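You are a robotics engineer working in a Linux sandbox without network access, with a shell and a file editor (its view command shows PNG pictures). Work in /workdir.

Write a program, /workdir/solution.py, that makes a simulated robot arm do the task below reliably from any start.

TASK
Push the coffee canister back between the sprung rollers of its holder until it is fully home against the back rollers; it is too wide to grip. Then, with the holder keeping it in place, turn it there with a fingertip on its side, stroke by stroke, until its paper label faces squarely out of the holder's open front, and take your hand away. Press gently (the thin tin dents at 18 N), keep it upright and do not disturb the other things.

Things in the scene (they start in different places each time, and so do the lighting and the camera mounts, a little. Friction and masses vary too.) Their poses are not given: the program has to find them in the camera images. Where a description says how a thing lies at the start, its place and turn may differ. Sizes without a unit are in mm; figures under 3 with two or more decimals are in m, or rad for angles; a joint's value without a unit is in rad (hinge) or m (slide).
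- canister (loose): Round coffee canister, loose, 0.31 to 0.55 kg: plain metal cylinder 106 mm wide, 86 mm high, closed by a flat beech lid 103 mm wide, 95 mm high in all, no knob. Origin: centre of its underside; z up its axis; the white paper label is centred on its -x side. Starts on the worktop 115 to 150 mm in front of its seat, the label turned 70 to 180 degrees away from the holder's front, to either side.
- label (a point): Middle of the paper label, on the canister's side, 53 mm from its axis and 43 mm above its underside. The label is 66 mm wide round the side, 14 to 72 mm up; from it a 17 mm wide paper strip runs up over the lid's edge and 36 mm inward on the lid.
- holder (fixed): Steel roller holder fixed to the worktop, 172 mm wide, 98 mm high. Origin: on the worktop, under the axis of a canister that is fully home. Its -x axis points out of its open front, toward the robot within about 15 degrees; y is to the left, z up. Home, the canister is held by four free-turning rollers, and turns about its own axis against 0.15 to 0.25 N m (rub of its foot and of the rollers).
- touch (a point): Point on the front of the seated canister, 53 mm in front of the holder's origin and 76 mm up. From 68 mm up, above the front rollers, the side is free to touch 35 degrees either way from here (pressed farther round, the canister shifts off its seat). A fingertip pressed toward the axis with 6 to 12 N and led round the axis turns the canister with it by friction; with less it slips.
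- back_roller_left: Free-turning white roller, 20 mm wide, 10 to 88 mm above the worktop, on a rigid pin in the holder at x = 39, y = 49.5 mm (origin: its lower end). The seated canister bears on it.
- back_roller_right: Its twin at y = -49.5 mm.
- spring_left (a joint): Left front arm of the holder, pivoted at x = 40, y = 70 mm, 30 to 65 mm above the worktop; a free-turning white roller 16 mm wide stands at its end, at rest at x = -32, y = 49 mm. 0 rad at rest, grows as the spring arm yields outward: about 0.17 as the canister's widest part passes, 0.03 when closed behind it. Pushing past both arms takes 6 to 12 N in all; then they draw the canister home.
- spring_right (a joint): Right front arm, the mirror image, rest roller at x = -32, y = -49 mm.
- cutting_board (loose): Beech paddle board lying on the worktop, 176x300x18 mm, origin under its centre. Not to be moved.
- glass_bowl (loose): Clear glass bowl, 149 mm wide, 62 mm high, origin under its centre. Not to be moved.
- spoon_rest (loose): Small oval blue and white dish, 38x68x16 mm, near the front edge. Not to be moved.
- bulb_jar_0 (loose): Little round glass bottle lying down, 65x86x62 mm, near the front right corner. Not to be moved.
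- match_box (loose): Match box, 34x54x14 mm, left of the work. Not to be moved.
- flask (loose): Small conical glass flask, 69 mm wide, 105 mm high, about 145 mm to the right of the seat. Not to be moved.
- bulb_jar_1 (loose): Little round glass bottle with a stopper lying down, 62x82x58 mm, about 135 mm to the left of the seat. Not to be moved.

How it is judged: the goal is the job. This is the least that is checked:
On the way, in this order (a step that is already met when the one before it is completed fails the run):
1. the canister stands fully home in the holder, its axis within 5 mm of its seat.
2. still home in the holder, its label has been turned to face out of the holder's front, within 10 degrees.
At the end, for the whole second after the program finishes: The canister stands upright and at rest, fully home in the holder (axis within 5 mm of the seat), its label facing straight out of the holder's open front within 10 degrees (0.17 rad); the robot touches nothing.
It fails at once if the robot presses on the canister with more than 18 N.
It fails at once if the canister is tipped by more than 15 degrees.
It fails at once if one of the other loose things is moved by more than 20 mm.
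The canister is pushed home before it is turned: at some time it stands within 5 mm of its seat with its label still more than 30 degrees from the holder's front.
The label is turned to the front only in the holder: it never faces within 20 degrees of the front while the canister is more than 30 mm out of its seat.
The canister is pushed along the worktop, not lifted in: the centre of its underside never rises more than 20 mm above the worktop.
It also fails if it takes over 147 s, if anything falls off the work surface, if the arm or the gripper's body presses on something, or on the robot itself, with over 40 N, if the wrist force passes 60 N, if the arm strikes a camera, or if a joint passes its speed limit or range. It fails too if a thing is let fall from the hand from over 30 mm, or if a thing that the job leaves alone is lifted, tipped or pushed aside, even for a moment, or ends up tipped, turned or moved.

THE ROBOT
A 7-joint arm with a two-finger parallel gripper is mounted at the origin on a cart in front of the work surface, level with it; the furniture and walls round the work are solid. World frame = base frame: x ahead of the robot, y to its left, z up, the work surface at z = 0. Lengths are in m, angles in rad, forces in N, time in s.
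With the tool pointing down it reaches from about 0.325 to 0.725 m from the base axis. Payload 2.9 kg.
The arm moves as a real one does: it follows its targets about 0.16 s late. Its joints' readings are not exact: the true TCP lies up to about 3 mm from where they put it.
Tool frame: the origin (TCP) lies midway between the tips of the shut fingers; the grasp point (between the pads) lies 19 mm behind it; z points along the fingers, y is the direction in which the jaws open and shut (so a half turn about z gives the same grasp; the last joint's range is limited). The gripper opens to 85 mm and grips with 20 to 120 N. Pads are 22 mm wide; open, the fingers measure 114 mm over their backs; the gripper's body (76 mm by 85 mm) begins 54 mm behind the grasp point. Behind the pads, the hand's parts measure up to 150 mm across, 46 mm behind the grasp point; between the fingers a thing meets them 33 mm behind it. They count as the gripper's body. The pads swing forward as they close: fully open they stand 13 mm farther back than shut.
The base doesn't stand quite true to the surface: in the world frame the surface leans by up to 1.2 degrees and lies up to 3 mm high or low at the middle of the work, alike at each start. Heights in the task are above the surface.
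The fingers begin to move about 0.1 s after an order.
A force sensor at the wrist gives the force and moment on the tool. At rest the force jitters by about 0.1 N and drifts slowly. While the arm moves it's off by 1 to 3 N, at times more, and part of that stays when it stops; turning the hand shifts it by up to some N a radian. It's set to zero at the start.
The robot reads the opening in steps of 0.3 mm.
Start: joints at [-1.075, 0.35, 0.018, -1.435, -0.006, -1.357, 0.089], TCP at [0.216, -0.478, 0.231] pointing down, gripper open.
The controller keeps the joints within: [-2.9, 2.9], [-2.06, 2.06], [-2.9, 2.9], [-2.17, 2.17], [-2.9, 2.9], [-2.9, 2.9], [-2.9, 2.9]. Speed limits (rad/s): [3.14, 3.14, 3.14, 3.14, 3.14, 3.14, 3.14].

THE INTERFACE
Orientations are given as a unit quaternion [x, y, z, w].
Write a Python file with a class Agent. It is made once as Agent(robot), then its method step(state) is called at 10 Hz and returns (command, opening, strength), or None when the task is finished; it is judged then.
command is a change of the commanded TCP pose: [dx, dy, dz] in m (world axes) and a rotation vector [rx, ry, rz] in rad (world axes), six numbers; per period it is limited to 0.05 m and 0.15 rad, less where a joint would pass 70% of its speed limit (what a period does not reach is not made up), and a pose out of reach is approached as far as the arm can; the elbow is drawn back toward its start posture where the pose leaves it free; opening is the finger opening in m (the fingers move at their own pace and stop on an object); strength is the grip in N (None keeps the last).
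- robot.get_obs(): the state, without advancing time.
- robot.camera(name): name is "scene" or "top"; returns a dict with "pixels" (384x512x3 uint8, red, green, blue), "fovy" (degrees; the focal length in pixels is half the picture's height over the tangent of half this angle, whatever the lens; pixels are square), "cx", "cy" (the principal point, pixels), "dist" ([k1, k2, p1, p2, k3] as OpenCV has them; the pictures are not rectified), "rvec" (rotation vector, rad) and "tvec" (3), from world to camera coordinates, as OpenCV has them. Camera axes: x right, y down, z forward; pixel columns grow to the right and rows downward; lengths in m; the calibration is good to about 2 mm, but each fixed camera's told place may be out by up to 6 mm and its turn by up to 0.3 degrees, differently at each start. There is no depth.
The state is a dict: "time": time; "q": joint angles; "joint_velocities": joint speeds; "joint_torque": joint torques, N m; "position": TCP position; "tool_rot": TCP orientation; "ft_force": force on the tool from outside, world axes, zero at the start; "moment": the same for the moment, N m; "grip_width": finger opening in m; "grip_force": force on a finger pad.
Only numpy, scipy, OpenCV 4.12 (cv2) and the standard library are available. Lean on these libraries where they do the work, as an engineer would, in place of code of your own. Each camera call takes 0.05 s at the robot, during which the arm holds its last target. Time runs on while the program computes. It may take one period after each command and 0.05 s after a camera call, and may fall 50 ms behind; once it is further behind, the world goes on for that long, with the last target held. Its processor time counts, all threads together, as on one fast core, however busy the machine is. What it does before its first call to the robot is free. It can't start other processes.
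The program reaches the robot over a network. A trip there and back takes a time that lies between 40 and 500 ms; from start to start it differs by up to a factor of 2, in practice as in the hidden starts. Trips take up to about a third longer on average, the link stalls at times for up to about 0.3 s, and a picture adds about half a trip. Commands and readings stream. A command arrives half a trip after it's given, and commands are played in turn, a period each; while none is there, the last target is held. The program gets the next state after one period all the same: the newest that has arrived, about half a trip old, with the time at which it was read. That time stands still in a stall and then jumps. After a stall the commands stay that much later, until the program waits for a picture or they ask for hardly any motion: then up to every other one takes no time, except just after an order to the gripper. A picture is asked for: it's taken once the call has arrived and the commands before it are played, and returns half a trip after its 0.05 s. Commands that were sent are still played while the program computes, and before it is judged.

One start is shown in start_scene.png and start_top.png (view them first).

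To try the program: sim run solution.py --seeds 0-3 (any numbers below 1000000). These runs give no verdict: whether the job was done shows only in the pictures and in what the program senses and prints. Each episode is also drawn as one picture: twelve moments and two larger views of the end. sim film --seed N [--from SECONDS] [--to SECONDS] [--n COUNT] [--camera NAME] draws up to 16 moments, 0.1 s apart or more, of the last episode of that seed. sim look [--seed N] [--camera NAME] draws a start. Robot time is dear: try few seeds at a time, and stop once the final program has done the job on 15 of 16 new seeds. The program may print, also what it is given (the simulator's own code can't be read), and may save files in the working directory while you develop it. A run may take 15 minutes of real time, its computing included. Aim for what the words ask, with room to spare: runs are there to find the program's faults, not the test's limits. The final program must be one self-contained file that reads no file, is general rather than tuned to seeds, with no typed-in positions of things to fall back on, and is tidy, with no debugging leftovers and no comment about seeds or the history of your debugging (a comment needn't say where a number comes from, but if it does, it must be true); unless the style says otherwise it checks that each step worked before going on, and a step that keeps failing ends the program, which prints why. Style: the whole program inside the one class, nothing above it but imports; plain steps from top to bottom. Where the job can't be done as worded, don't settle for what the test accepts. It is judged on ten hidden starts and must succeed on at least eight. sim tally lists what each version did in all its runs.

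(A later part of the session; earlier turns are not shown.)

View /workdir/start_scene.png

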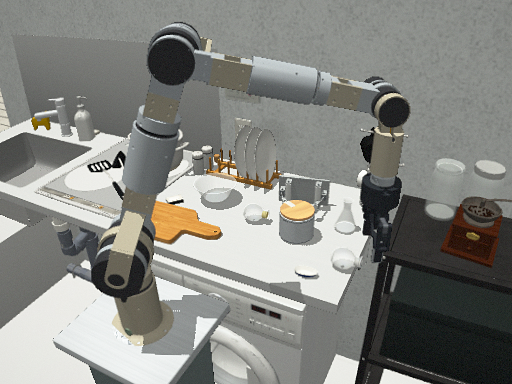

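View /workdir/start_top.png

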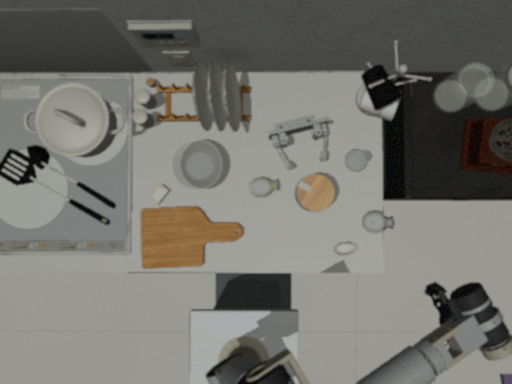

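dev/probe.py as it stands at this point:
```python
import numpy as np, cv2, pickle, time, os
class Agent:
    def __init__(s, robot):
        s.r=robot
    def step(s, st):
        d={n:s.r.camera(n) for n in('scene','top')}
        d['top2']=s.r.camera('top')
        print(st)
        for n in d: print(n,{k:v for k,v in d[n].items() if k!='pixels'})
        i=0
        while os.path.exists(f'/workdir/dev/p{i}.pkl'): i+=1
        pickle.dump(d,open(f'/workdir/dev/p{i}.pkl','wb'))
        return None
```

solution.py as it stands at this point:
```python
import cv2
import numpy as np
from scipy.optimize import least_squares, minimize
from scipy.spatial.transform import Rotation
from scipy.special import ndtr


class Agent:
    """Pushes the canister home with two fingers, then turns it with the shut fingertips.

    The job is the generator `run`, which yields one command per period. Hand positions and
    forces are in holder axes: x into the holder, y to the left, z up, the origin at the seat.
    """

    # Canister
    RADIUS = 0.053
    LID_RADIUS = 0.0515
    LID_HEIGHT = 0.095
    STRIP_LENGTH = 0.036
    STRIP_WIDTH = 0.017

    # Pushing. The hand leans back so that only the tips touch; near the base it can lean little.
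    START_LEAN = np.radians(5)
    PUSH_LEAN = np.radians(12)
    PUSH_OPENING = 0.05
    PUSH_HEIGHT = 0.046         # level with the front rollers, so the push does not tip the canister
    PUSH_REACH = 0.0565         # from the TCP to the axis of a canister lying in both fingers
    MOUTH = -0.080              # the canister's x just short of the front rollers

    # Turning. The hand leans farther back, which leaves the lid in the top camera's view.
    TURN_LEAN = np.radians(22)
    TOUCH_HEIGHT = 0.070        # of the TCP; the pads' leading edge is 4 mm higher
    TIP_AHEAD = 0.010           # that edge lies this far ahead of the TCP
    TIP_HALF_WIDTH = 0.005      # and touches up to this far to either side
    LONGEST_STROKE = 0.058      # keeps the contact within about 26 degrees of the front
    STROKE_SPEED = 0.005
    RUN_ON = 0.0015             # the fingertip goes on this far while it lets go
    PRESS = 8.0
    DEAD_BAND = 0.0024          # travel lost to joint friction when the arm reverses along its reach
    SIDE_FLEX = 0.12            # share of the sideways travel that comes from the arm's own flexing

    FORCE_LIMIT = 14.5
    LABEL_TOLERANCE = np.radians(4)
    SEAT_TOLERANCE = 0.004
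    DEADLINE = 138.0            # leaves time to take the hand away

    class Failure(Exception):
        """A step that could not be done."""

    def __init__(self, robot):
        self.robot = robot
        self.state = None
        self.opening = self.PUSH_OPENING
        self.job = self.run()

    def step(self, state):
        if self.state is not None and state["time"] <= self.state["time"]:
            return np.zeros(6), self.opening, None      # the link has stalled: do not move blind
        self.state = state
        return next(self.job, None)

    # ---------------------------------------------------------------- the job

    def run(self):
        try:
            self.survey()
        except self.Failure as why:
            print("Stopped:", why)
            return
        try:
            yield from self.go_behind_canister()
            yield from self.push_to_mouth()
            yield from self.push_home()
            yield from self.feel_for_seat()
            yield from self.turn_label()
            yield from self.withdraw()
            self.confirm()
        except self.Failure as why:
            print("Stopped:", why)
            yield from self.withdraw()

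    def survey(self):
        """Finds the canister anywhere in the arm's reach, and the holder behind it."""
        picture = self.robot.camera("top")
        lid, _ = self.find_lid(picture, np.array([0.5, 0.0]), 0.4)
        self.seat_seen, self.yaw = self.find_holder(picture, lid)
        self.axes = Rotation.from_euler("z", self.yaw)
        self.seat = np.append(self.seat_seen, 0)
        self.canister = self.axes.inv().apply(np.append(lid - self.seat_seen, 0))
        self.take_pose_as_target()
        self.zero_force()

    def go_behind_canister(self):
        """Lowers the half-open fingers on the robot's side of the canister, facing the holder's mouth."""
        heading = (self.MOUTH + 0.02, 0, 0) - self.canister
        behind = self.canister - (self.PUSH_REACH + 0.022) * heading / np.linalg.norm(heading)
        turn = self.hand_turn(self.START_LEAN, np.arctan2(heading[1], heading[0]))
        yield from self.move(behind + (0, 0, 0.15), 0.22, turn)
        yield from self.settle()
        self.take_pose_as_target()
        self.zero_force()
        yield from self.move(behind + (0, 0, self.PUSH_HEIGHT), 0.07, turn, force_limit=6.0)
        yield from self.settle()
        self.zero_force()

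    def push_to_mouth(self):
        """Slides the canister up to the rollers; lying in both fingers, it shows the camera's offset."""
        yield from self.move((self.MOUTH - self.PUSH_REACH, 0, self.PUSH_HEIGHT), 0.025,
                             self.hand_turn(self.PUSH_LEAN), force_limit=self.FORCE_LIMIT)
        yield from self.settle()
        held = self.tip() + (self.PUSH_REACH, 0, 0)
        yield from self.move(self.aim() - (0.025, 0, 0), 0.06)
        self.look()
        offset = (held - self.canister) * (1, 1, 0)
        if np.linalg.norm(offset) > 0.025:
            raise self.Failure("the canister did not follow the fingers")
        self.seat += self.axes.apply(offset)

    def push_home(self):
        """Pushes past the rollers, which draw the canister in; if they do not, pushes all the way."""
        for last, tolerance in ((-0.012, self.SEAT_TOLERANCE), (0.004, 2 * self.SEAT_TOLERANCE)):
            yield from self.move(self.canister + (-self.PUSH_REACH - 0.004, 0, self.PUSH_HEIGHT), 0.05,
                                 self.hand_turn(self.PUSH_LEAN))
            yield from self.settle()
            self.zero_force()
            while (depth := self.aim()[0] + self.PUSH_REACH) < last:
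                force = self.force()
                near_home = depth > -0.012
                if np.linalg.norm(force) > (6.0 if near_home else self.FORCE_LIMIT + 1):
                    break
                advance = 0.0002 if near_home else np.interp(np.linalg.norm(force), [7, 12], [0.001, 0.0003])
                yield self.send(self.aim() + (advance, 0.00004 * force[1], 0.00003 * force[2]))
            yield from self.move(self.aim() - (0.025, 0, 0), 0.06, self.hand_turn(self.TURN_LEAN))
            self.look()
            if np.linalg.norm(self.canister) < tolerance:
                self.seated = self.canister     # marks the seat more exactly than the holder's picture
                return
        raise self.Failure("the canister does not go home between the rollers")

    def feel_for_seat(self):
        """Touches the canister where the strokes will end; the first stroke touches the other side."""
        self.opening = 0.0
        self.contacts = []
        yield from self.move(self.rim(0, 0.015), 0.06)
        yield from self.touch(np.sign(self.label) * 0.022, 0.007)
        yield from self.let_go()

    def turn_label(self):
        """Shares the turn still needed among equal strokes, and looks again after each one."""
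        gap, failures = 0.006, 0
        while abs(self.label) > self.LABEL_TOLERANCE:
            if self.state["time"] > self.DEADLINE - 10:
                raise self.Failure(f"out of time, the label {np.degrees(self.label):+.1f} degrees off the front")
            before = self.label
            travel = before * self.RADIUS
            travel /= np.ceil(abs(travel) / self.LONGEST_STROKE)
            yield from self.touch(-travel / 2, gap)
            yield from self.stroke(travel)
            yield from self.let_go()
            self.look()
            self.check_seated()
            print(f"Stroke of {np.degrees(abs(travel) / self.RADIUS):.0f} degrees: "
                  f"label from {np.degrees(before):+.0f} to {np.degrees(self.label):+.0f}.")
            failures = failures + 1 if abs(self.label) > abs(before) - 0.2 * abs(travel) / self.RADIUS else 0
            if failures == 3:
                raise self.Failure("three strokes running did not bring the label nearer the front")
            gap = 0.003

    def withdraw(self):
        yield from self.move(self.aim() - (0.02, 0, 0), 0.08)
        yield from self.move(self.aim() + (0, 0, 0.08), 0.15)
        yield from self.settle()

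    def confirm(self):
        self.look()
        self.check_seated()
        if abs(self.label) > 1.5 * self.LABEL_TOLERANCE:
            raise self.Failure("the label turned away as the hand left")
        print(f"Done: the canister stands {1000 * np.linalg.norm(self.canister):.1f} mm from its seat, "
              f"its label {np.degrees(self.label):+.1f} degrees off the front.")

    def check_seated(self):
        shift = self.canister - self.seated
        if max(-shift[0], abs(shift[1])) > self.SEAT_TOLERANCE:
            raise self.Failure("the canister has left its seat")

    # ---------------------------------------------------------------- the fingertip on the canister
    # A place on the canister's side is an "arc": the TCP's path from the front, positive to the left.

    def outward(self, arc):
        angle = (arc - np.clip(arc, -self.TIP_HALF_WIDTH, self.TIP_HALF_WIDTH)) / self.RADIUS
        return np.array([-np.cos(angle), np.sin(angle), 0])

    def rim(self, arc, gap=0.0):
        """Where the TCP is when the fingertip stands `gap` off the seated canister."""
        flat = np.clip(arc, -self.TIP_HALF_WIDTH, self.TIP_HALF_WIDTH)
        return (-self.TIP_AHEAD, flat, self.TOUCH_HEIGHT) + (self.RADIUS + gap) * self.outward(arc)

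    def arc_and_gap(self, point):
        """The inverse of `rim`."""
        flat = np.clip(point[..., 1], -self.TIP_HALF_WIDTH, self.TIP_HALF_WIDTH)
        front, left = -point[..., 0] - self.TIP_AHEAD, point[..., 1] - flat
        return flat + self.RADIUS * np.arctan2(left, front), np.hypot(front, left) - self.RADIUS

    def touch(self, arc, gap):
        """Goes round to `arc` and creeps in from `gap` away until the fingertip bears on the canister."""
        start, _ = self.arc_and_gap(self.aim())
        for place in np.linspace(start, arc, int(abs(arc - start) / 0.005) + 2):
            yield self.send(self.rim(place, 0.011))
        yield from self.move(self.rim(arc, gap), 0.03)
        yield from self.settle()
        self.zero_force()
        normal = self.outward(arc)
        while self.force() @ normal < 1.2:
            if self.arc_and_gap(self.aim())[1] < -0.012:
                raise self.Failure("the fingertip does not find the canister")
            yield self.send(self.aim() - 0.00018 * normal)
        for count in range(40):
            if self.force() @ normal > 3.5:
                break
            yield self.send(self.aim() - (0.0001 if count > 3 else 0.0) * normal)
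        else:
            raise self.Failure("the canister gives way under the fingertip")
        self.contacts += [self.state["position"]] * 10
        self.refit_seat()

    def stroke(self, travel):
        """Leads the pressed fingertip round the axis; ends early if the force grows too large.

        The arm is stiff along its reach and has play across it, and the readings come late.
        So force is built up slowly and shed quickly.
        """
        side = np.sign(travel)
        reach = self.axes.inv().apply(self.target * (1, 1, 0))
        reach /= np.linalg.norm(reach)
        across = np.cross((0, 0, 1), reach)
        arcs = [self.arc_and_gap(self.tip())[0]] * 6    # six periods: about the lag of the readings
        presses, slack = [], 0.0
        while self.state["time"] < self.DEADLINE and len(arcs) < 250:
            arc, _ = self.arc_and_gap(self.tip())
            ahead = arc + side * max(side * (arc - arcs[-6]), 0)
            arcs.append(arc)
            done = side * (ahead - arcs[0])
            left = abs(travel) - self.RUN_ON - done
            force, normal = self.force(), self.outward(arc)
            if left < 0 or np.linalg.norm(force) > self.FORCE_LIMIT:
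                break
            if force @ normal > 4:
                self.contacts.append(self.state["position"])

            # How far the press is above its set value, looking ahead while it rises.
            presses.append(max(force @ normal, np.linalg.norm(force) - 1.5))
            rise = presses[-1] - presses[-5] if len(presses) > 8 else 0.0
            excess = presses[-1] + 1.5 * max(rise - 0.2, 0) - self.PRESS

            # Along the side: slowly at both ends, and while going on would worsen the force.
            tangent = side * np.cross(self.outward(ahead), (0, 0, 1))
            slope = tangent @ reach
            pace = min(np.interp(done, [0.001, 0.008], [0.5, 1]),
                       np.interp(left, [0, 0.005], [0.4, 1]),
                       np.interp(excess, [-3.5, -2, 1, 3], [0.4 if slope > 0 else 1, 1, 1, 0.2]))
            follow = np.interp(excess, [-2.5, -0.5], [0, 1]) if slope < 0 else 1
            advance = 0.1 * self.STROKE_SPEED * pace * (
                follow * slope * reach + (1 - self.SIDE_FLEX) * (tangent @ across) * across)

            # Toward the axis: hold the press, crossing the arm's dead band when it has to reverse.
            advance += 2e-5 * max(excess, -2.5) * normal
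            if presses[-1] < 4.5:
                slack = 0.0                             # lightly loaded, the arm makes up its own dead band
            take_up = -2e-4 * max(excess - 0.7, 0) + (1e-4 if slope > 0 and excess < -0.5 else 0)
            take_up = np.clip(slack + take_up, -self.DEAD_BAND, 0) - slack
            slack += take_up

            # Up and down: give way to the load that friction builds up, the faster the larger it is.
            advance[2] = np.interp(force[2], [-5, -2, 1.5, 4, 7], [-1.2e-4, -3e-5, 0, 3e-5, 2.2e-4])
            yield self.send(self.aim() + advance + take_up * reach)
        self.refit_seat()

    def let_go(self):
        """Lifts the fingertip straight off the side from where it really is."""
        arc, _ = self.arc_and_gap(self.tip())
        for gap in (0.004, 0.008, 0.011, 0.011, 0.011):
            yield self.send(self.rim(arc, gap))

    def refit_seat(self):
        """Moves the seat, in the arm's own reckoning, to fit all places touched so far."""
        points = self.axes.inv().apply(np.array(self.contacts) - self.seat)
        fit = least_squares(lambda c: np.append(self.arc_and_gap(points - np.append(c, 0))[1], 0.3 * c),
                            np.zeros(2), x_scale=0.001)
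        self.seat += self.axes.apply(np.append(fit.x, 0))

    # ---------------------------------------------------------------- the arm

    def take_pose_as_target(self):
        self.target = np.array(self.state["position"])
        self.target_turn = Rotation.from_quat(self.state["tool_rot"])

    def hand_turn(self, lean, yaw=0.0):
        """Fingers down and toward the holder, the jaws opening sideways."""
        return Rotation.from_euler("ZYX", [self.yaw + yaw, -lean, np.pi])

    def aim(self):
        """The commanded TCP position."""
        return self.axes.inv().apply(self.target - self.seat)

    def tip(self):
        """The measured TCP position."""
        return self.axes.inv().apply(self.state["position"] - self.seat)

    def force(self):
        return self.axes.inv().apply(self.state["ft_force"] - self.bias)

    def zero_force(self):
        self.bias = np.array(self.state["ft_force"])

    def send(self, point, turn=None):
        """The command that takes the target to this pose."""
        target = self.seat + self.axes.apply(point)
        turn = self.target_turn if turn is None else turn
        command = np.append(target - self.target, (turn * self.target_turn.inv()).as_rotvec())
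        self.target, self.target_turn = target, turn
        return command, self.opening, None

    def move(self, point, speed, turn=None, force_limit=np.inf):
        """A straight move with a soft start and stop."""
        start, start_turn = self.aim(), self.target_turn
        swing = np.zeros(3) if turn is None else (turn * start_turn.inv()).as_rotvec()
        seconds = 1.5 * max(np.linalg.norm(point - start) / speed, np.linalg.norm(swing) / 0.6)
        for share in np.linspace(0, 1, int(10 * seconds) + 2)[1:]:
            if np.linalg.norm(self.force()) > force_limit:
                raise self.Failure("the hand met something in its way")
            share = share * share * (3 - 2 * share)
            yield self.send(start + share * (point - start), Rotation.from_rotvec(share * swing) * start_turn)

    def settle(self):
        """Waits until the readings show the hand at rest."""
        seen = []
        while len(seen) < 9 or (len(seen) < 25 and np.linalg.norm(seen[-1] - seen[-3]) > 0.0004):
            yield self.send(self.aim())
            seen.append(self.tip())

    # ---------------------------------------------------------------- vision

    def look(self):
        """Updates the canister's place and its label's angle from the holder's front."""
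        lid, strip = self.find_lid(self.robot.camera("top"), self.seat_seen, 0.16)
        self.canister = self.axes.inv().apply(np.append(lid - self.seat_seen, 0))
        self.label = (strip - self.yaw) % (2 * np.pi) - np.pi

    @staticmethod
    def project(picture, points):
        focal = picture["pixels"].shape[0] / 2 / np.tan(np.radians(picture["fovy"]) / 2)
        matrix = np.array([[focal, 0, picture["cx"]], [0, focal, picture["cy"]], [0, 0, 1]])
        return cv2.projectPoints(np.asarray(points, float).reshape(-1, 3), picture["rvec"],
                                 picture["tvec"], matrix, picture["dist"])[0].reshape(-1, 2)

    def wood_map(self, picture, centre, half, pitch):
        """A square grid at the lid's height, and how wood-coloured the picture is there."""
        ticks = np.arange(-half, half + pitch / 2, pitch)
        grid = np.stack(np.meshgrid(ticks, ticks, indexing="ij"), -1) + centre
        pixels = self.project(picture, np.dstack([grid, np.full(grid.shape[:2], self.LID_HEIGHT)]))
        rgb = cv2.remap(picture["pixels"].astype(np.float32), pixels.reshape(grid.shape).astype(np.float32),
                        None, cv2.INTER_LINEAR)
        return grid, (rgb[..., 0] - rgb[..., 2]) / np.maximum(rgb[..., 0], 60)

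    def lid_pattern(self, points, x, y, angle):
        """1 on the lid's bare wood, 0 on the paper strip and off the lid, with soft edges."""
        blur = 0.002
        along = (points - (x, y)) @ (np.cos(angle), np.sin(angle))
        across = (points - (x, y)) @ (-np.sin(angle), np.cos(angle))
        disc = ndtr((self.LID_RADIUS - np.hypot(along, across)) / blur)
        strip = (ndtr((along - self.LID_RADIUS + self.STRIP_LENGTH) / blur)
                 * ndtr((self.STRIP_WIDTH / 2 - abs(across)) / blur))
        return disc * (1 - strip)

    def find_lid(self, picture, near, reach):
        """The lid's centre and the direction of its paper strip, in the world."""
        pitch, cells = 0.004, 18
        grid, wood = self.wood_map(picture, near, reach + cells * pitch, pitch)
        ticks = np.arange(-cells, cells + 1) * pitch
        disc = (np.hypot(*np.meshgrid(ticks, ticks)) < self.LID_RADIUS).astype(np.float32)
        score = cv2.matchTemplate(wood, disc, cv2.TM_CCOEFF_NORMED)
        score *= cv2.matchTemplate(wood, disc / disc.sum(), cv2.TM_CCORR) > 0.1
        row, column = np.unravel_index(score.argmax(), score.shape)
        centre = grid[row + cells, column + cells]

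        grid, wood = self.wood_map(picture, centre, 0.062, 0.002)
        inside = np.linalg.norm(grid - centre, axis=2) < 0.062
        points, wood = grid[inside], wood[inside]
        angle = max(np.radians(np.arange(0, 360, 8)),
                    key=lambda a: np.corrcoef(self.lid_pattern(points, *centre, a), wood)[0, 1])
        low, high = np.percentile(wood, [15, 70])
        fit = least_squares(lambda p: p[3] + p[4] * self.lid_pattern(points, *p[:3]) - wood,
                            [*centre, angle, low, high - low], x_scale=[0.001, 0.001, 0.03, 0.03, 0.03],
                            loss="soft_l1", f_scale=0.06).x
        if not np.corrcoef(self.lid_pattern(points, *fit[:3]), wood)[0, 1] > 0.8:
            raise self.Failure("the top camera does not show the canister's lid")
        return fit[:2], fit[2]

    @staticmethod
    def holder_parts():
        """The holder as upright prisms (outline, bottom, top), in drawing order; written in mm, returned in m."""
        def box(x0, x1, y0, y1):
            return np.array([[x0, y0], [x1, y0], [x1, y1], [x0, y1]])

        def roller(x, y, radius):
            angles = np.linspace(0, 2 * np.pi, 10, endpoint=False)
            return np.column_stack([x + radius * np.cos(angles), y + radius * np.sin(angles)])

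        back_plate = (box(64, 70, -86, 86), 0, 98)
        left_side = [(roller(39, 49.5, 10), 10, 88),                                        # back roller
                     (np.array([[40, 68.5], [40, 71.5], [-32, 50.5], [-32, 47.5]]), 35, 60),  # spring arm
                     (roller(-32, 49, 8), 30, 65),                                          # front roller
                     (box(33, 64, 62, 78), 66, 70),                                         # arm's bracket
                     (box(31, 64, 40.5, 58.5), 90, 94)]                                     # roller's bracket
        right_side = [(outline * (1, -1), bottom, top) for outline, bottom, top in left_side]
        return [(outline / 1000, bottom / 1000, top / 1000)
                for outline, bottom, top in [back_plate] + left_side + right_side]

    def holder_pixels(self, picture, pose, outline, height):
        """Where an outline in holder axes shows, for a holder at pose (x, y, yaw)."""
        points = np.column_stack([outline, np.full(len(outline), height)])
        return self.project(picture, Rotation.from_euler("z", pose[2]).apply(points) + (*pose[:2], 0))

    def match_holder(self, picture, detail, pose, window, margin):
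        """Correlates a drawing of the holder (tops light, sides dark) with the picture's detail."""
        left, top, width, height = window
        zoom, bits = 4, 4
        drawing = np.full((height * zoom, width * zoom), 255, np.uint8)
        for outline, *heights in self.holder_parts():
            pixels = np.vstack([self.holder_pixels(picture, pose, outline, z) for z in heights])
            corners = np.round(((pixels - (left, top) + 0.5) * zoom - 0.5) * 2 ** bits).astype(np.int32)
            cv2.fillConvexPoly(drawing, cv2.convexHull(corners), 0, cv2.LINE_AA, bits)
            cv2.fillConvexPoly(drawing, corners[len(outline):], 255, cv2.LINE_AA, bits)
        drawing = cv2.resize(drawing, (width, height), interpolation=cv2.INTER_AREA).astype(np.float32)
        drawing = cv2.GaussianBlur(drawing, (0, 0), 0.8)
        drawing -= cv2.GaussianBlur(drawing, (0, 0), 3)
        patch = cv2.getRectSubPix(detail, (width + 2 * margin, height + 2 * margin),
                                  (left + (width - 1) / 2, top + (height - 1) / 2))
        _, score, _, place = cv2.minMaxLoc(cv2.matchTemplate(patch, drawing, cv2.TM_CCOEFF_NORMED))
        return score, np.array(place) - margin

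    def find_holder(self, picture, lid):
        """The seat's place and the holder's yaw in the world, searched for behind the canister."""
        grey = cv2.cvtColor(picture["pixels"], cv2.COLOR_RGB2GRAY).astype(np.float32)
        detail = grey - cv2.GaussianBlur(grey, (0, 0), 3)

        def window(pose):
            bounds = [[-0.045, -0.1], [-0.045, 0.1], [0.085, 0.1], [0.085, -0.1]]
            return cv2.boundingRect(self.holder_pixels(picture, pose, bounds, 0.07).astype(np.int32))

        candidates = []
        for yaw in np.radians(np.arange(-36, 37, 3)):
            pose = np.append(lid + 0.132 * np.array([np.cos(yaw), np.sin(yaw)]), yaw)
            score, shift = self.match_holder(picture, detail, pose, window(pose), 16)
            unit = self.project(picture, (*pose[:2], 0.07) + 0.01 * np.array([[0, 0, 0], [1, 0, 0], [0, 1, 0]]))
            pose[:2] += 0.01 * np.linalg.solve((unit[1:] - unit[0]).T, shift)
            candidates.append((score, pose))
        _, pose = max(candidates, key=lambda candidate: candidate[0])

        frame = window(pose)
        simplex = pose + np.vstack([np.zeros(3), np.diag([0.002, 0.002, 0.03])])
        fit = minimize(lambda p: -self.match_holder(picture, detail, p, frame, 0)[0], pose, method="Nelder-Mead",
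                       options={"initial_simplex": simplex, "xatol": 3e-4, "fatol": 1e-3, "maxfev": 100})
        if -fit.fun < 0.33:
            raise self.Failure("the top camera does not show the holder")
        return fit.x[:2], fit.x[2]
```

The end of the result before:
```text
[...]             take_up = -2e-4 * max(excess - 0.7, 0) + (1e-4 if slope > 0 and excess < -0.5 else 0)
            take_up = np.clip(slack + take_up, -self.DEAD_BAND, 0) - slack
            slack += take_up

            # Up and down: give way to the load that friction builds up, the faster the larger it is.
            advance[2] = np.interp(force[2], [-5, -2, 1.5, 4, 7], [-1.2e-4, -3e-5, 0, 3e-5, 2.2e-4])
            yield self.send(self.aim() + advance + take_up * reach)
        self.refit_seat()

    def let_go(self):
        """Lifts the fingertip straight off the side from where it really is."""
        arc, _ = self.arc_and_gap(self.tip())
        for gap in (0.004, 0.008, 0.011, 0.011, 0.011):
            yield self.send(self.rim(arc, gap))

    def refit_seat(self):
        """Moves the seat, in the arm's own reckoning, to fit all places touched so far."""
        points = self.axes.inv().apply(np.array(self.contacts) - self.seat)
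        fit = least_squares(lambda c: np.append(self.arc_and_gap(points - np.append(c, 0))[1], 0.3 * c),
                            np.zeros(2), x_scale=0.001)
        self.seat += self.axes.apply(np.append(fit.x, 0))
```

```bash
cd /workdir; python3 - <<'E'
s=open('solution.py').read()
a=s.index("        while self.force() @ normal < 1.2:");b=s.index("        self.contacts += [")
s=s[:a]+"""        felt = 0                                        # periods since the first light contact
        while (pressing := self.force() @ normal) < 3.5:
            if self.arc_and_gap(self.aim())[1] < -0.012:
                raise self.Failure("the fingertip finds no firm canister in the holder")
            if felt or pressing > 1.2:
                felt += 1
            creep = 0.00018 if felt == 0 else 0.0 if felt <= 4 else 0.0001  # pauses for the late readings
            yield self.send(self.aim() - creep * normal)
"""+s[b:]
s=s.replace("force_limit=6.0","force_limit=8.0")
open('solution.py','w').write(s)
t=s.replace("((-0.012, self.SEAT_TOLERANCE),","((-0.055, self.SEAT_TOLERANCE),").replace("            yield from self.feel_for_seat()\n            yield from self.turn_label()\n            yield from self.withdraw()\n            self.confirm()\n","")
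open('dev/retry.py','w').write(t+open('dev/wrap.txt').read())
E
sim run dev/retry.py --seeds 9
```

```text
seed 9: ran (39.13 s, 0.12 s of it while the program computed)
  peaks (forces smoothed over 0.04 s; joint_speed as a share of its limit): {'wrist_N': 9.29, 'joint_speed': 0.23}
  printed:
    t15.1 can [-75.6   4.4] label -76.1 seat-seen [0. 0.]
    t20.4 can [-70.2   1. ] label -79.6 seat-seen [-4.2 -4.7]
    t37.2 can [0.1 0.4] label -78.4 seat-seen [-4.2 -4.7]
    log -0.0404_0.5076 yaw 8.0 seat [ 0.568 -0.166  0.   ]
seed 9 drawn, picture: /workdir/pics/film_41_9.png
1 run
```

```bash
cd /workdir; sim run solution.py --seeds 100-107
```

```text
seed 100: ran (89.53 s, 0.17 s of it while the program computed)
  peaks (forces smoothed over 0.04 s; joint_speed as a share of its limit): {'wrist_N': 11.6, 'joint_speed': 0.21}
  printed:
    Stroke of 47 degrees: label from -94 to -63.
    Stroke of 32 degrees: label from -63 to -36.
    Stroke of 36 degrees: label from -36 to +2.
    Done: the canister stands 0.7 mm from its seat, its label +1.7 degrees off the front.
seed 101: ran (98.63 s, 0.17 s of it while the program computed)
  peaks (forces smoothed over 0.04 s; joint_speed as a share of its limit): {'wrist_N': 12.18, 'joint_speed': 0.15}
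  printed:
    Stroke of 54 degrees: label from +161 to +111.
    Stroke of 55 degrees: label from +111 to +60.
    Stroke of 60 degrees: label from +60 to -1.
    Done: the canister stands 0.6 mm from its seat, its label -0.6 degrees off the front.
seed 102: ran (114.52 s, 0.17 s of it while the program computed)
  peaks (forces smoothed over 0.04 s; joint_speed as a share of its limit): {'wrist_N': 12.48, 'joint_speed': 0.17}
  printed:
    Stroke of 54 degrees: label from -163 to -124.
    Stroke of 62 degrees: label from -124 to -71.
    Stroke of 35 degrees: label from -71 to -37.
    Stroke of 37 degrees: label from -37 to -3.
    Done: the canister stands 0.6 mm from its seat, its label -2.8 degrees off the front.
seed 103: ran (98.32 s, 0.2 s of it while the program computed)
  peaks (forces smoothed over 0.04 s; joint_speed as a share of its limit): {'wrist_N': 9.47, 'joint_speed': 0.23}
  printed:
    Stroke of 52 degrees: label from -157 to -103.
    Stroke of 52 degrees: label from -103 to -50.
    Stroke of 50 degrees: label from -50 to +1.
    Done: the canister stands 1.2 mm from its seat, its label +0.7 degrees off the front.
seed 104: ran (116.31 s, 0.17 s of it while the program computed)
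  peaks (forces smoothed over 0.04 s; joint_speed as a share of its limit): {'wrist_N': 12.23, 'joint_speed': 0.18}
  printed:
    Stroke of 54 degrees: label from +163 to +114.
    Stroke of 57 degrees: label from +114 to +62.
    Stroke of 62 degrees: label from +62 to +6.
    Stroke of 6 degrees: label from +6 to +1.
    Done: the canister stands 2.2 mm from its seat, its label +1.6 degrees off the front.
seed 105: ran (99.77 s, 0.17 s of it while the program computed)
  peaks (forces smoothed over 0.04 s; joint_speed as a share of its limit): {'wrist_N': 11.02, 'joint_speed': 0.17}
  printed:
    Stroke of 59 degrees: label from -178 to -119.
    Stroke of 59 degrees: label from -119 to -58.
    Stroke of 58 degrees: label from -58 to -0.
    Done: the canister stands 1.3 mm from its seat, its label -0.3 degrees off the front.
seed 106: ran (81.4 s, 0.29 s of it while the program computed)
  peaks (forces smoothed over 0.04 s; joint_speed as a share of its limit): {'wrist_N': 13.01, 'joint_speed': 0.27}
  printed:
    Stroke of 56 degrees: label from +113 to +56.
    Stroke of 56 degrees: label from +56 to -0.
    Done: the canister stands 1.7 mm from its seat, its label +0.2 degrees off the front.
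seed 107: ran (75.28 s, 0.16 s of it while the program computed)
  peaks (forces smoothed over 0.04 s; joint_speed as a share of its limit): {'wrist_N': 9.17, 'joint_speed': 0.18}
  printed:
    Stroke of 42 degrees: label from -84 to -42.
    Stroke of 42 degrees: label from -42 to -1.
    Done: the canister stands 0.8 mm from its seat, its label -0.7 degrees off the front.
seed 100 drawn, picture: /workdir/pics/film_49_100.png
seed 101 drawn, picture: /workdir/pics/film_49_101.png
seed 102 drawn, picture: /workdir/pics/film_49_102.png
seed 103 drawn, picture: /workdir/pics/film_49_103.png
seed 104 drawn, picture: /workdir/pics/film_49_104.png
seed 105 drawn, picture: /workdir/pics/film_49_105.png
seed 106 drawn, picture: /workdir/pics/film_49_106.png
seed 107 drawn, picture: /workdir/pics/film_49_107.png
8 run
```

```bash
cd /workdir; sim run solution.py --seeds 108-115; sim tally | tail -15; python3 - <<'E'
import cv2,numpy as np,glob
T=[]
for s in range(100,116):
    im=cv2.imread(glob.glob(f'pics/film_*_{s}.png')[0])[675:,:600]
    t=cv2.resize(im[110:330,150:470],None,fx=1.45,fy=1.45,interpolation=cv2.INTER_CUBIC);cv2.putText(t,str(s),(5,20),0,.7,(0,0,255),2);T.append(t)
cv2.imwrite('dev/z.png',np.vstack([np.hstack(T[i:i+4]) for i in range(0,16,4)]))
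E
```

View /workdir/dev/z.png

```text
seed 108: ran (95.17 s, 0.29 s of it while the program computed)
  peaks (forces smoothed over 0.04 s; joint_speed as a share of its limit): {'wrist_N': 12.55, 'joint_speed': 0.19}
  printed:
    Stroke of 53 degrees: label from -106 to -66.
    Stroke of 33 degrees: label from -66 to -32.
    Stroke of 32 degrees: label from -32 to +0.
    Done: the canister stands 1.1 mm from its seat, its label +0.5 degrees off the front.
seed 109: ran (113.29 s, 0.17 s of it while the program computed)
  peaks (forces smoothed over 0.04 s; joint_speed as a share of its limit): {'wrist_N': 12.14, 'joint_speed': 0.18}
  printed:
    Stroke of 59 degrees: label from +176 to +118.
    Stroke of 59 degrees: label from +118 to +60.
    Stroke of 60 degrees: label from +60 to +6.
    Stroke of 6 degrees: label from +6 to +2.
    Done: the canister stands 1.3 mm from its seat, its label +2.1 degrees off the front.
seed 110: ran (93.72 s, 0.18 s of it while the program computed)
  peaks (forces smoothed over 0.04 s; joint_speed as a share of its limit): {'wrist_N': 9.5, 'joint_speed': 0.25}
  printed:
    Stroke of 45 degrees: label from -136 to -92.
    Stroke of 46 degrees: label from -92 to -47.
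    Stroke of 47 degrees: label from -47 to -0.
    Done: the canister stands 0.8 mm from its seat, its label -0.2 degrees off the front.
seed 111: ran (2.13 s, 0.18 s of it while the program computed)
  peaks (forces smoothed over 0.04 s; joint_speed as a share of its limit): {'wrist_N': 0.97, 'joint_speed': 0.0}
  printed:
    Stopped: the top camera does not show the holder
seed 112: ran (97.29 s, 0.21 s of it while the program computed)
  peaks (forces smoothed over 0.04 s; joint_speed as a share of its limit): {'wrist_N': 10.95, 'joint_speed': 0.19}
  printed:
    Stroke of 44 degrees: label from +133 to +91.
    Stroke of 45 degrees: label from +91 to +46.
    Stroke of 46 degrees: label from +46 to -1.
    Done: the canister stands 0.5 mm from its seat, its label -0.5 degrees off the front.
seed 113: ran (94.57 s, 0.14 s of it while the program computed)
  peaks (forces smoothed over 0.04 s; joint_speed as a share of its limit): {'wrist_N': 13.02, 'joint_speed': 0.15}
  printed:
    Stroke of 43 degrees: label from +128 to +89.
    Stroke of 44 degrees: label from +89 to +47.
    Stroke of 47 degrees: label from +47 to +2.
    Done: the canister stands 1.3 mm from its seat, its label +1.6 degrees off the front.
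seed 114: ran (103.08 s, 0.17 s of it while the program computed)
  peaks (forces smoothed over 0.04 s; joint_speed as a share of its limit): {'wrist_N': 8.81, 'joint_speed': 0.19}
  printed:
    Stroke of 59 degrees: label from -178 to -117.
    Stroke of 59 degrees: label from -117 to -55.
    Stroke of 55 degrees: label from -55 to +3.
    Done: the canister stands 1.2 mm from its seat, its label +2.5 degrees off the front.
seed 115: ran (101.75 s, 0.16 s of it while the program computed)
  peaks (forces smoothed over 0.04 s; joint_speed as a share of its limit): {'wrist_N': 11.84, 'joint_speed': 0.2}
  printed:
    Stroke of 52 degrees: label from +157 to +107.
    Stroke of 54 degrees: label from +107 to +56.
    Stroke of 56 degrees: label from +56 to -0.
    Done: the canister stands 1.4 mm from its seat, its label -0.4 degrees off the front.
seed 108 drawn, picture: /workdir/pics/film_57_108.png
seed 109 drawn, picture: /workdir/pics/film_57_109.png
seed 110 drawn, picture: /workdir/pics/film_57_110.png
seed 112 drawn, picture: /workdir/pics/film_57_112.png
seed 113 drawn, picture: /workdir/pics/film_57_113.png
seed 114 drawn, picture: /workdir/pics/film_57_114.png
seed 115 drawn, picture: /workdir/pics/film_57_115.png
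8 run
version 1, dev/probe.py: 16 runs, on seeds 0-15; peak wrist force 1 N, highest fall 0 mm, largest shift of a thing to be left alone 0 mm
version 2, dev/e1.py: 1 runs, on seeds 1; peak wrist force 21 N, highest fall 0 mm, largest shift of a thing to be left alone 0 mm
version 3, dev/w.py: 1 runs, on seeds 1; peak wrist force 16 N, highest fall 0 mm, largest shift of a thing to be left alone 0 mm
version 4, dev/w.py: 4 runs, on seeds 1-4; peak wrist force 13 N, highest fall 0 mm, largest shift of a thing to be left alone 0 mm
version 5, dev/w.py: 4 runs, on seeds 2,4-6; peak wrist force 15 N, highest fall 0 mm, largest shift of a thing to be left alone 0 mm
version 6, dev/w.py: 4 runs, on seeds 1-2,4-5; peak wrist force 13 N, highest fall 0 mm, largest shift of a thing to be left alone 0 mm
version 7, dev/w.py: 6 runs, on seeds 1,4,6-8,10; peak wrist force 14 N, highest fall 0 mm, largest shift of a thing to be left alone 0 mm
version 8, dev/w.py: 4 runs, on seeds 4,7,10-11; peak wrist force 13 N, highest fall 0 mm, largest shift of a thing to be left alone 0 mm
version 9, dev/retry.py: 1 runs, on seeds 9; peak wrist force 9 N, highest fall 0 mm, largest shift of a thing to be left alone 0 mm
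version 10, solution.py as it stands: 16 runs, on seeds 100-115; peak wrist force 13 N, highest fall 0 mm, largest shift of a thing to be left alone 0 mm
Traceback (most recent call last):
  File "<stdin>", line 4, in <module>
IndexError: list index out of range
```

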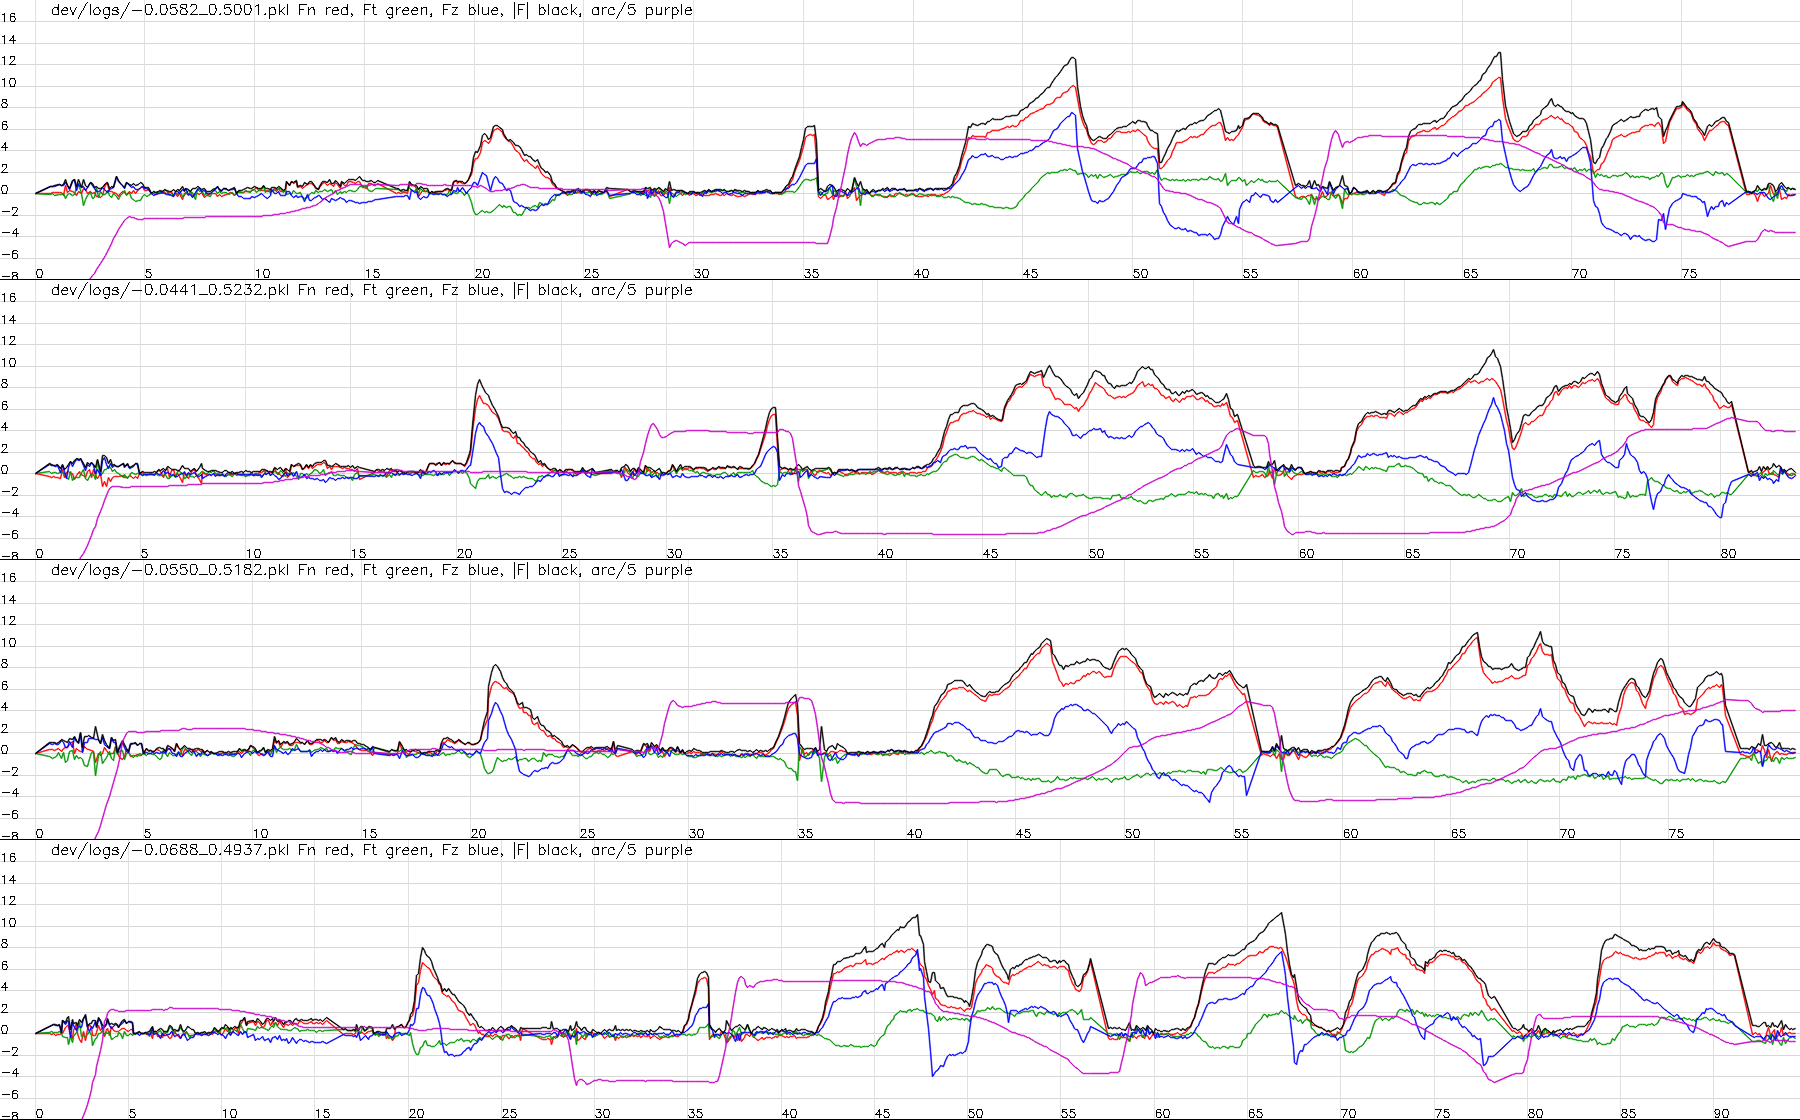

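```bash
cd /workdir; sim run dev/probe.py --seeds 111 | tail -1; python3 - <<'E'
import cv2,numpy as np,glob,pickle,sys
T=[]
for s in range(100,116):
    if s==111: T.append(T[0]*0);continue
    im=cv2.imread(glob.glob(f'pics/film_*_{s}.png')[0])[675:,:600]
    t=cv2.resize(im[110:330,150:470],None,fx=1.45,fy=1.45,interpolation=cv2.INTER_CUBIC);cv2.putText(t,str(s),(5,20),0,.7,(0,0,255),2);T.append(t)
cv2.imwrite('dev/ends.png',np.vstack([np.hstack(T[i:i+4]) for i in range(0,16,4)]))
src=open('solution.py').read().replace("        if -fit.fun < 0.33:","        print(-fit.fun,fit.x,[(round(c[0],2),c[1].round(3)) for c in sorted(candidates,key=lambda c:-c[0])[:8]])\n        if 0:")
exec(src);A=Agent(None);d=pickle.load(open('dev/p16.pkl','rb'));lid,_=A.find_lid(d['top'],np.array([.5,0]),.4);print(lid);s,y=A.find_holder(d['top'],lid)
R=[]
for n in('top','scene'):
    c=d[n];u,v=A.project(c,[*(lid+(.08,0)),.05])[0].astype(int)-60
    im=cv2.resize(c['pixels'][v:v+120,u:u+120,::-1],None,fx=7,fy=7,interpolation=cv2.INTER_CUBIC)
    for o,a,b in A.holder_parts(): cv2.polylines(im,[((A.holder_pixels(c,[*s,y],o,b)-[u,v]+.5)*7).astype(np.int32)],True,(0,0,255))
    R.append(im)
cv2.imwrite('dev/z.png',np.hstack(R))
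E
```

View /workdir/dev/ends.png

View /workdir/dev/z.png

```text
1 run
[ 0.48681934 -0.25475693]
0.31737351417541504 [ 0.60802092 -0.2302339   0.07816502] [(0.29, array([ 0.608, -0.228,  0.052])), (0.29, array([ 0.607, -0.232,  0.105])), (0.25, array([ 0.608, -0.226,  0.   ])), (0.25, array([ 0.634, -0.237,  0.157])), (0.22, array([ 0.608, -0.225, -0.052])), (0.21, array([ 0.633, -0.239,  0.209])), (0.19, array([ 0.608, -0.223, -0.105])), (0.19, array([ 0.631, -0.216,  0.262]))]
```

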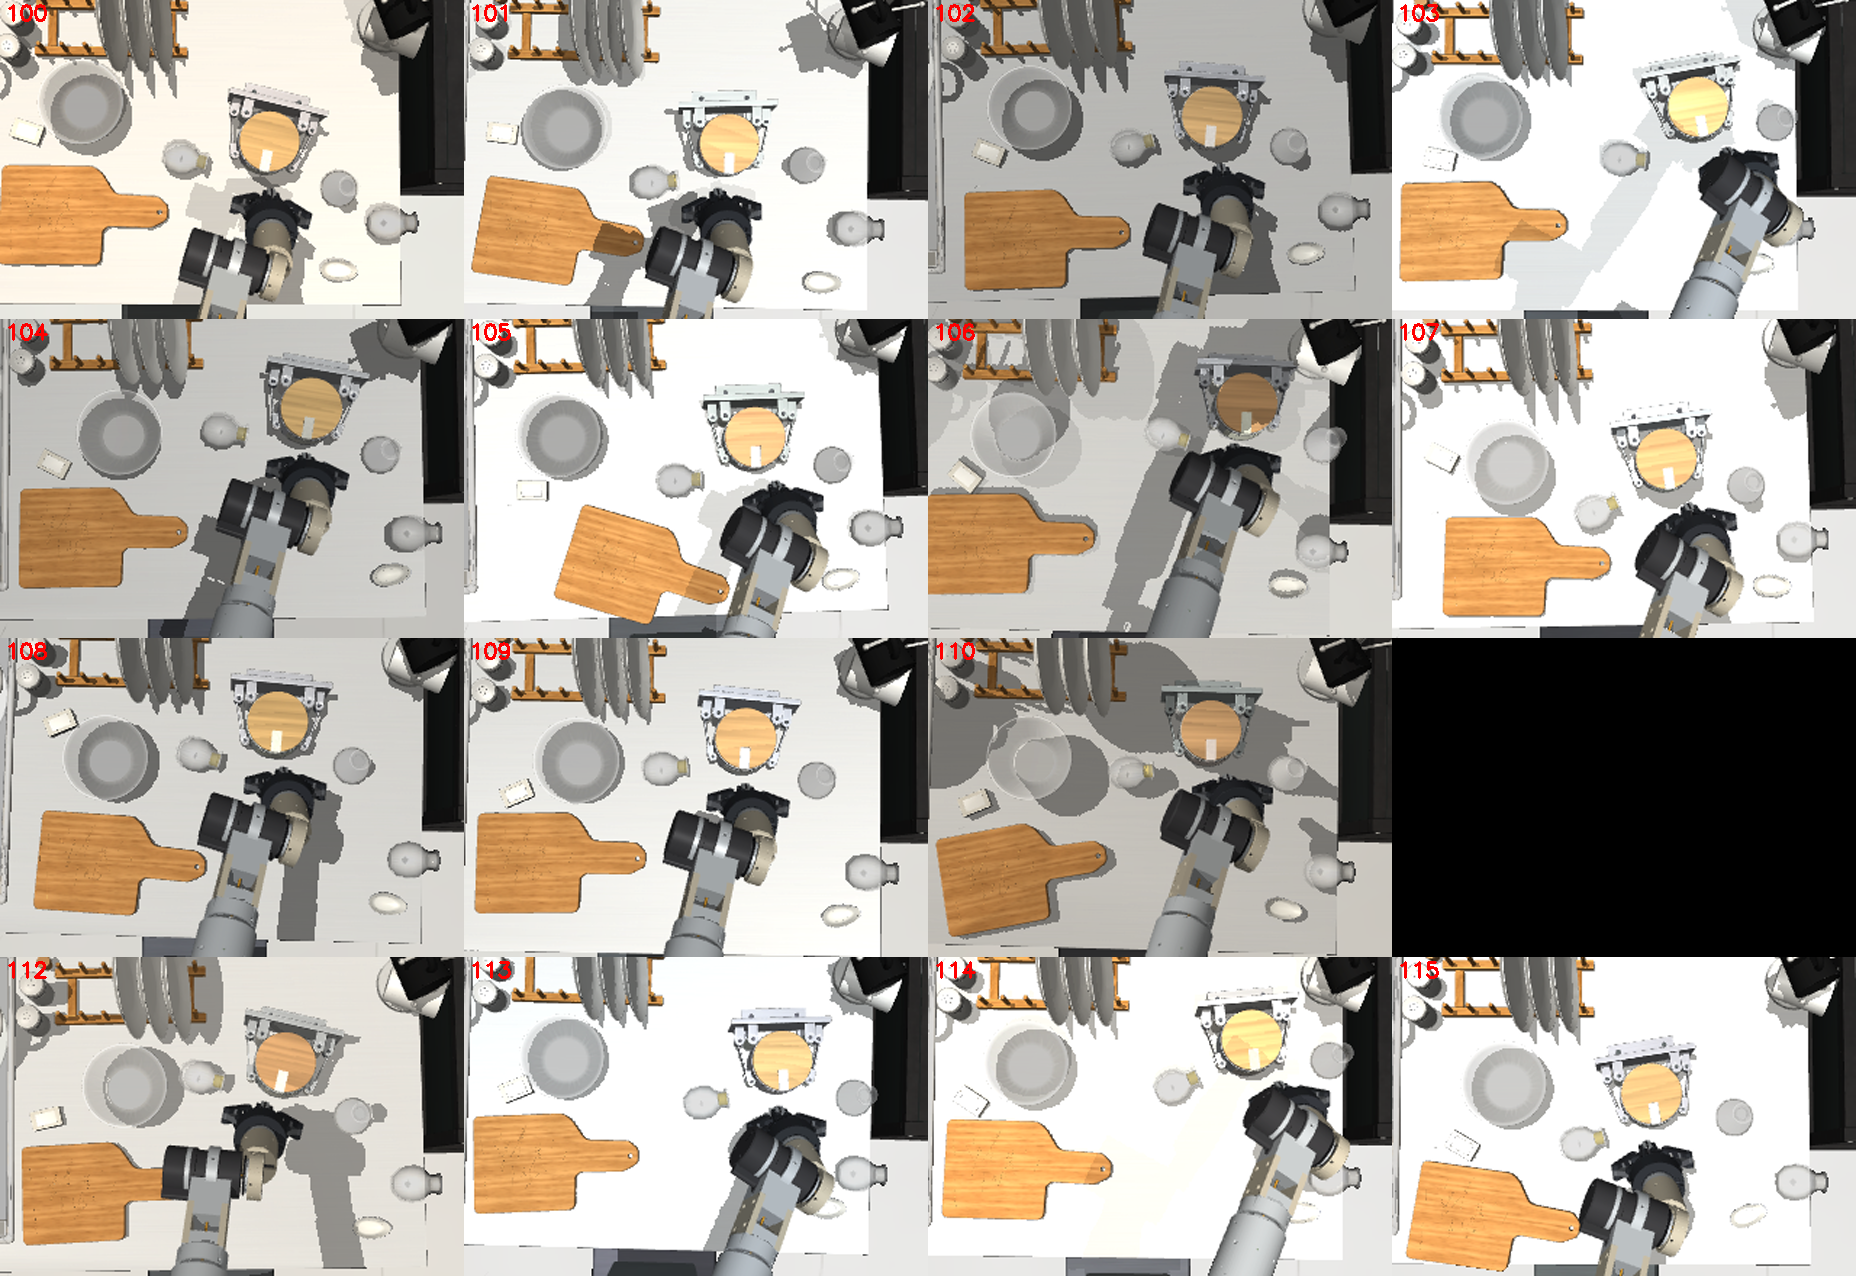

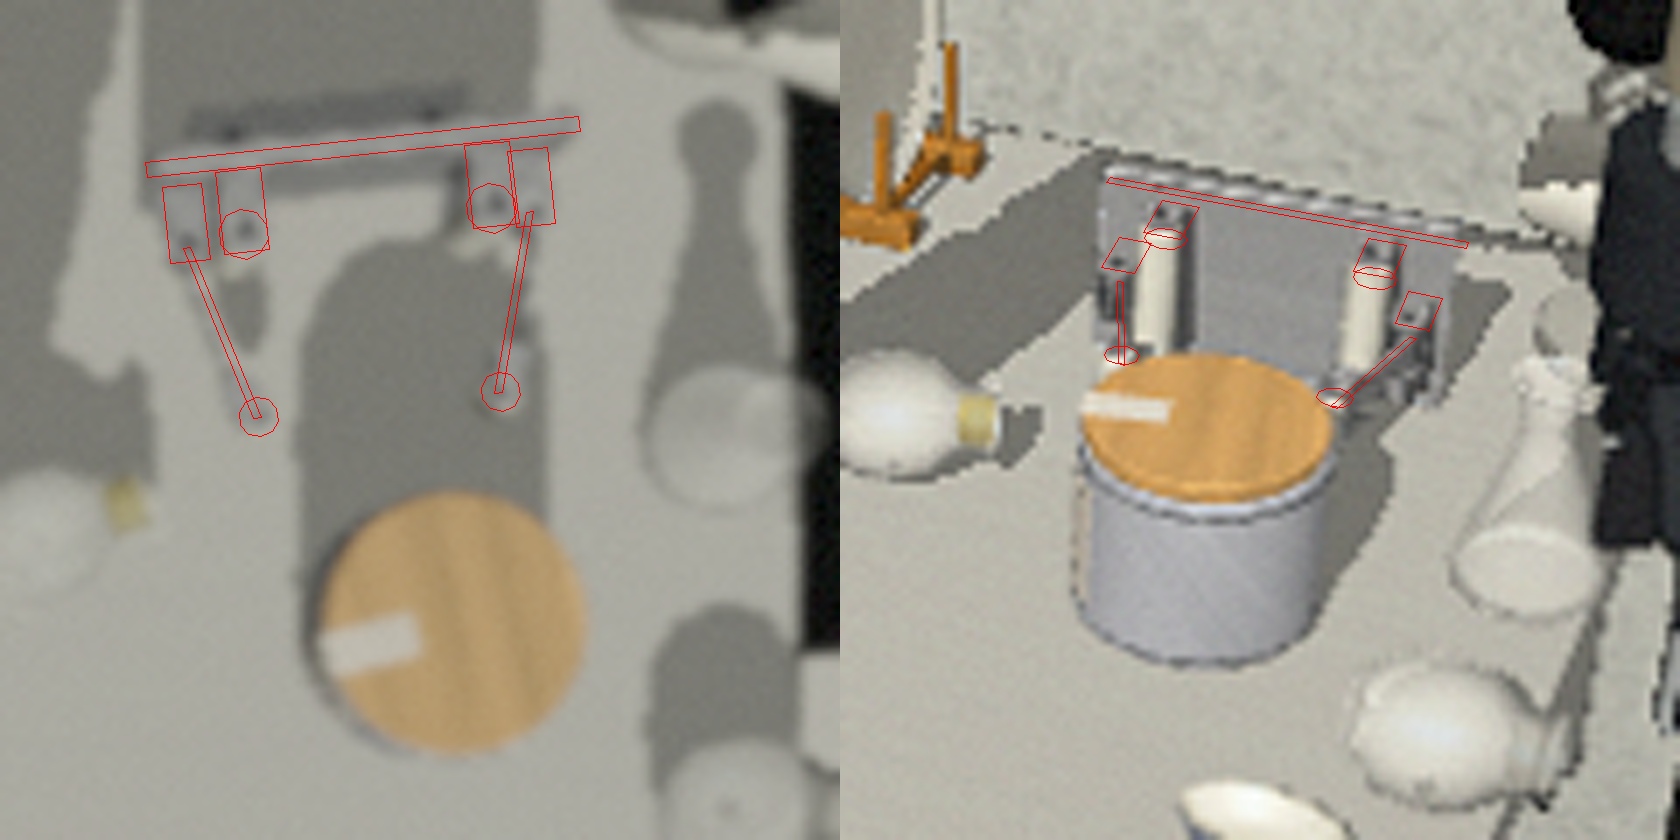

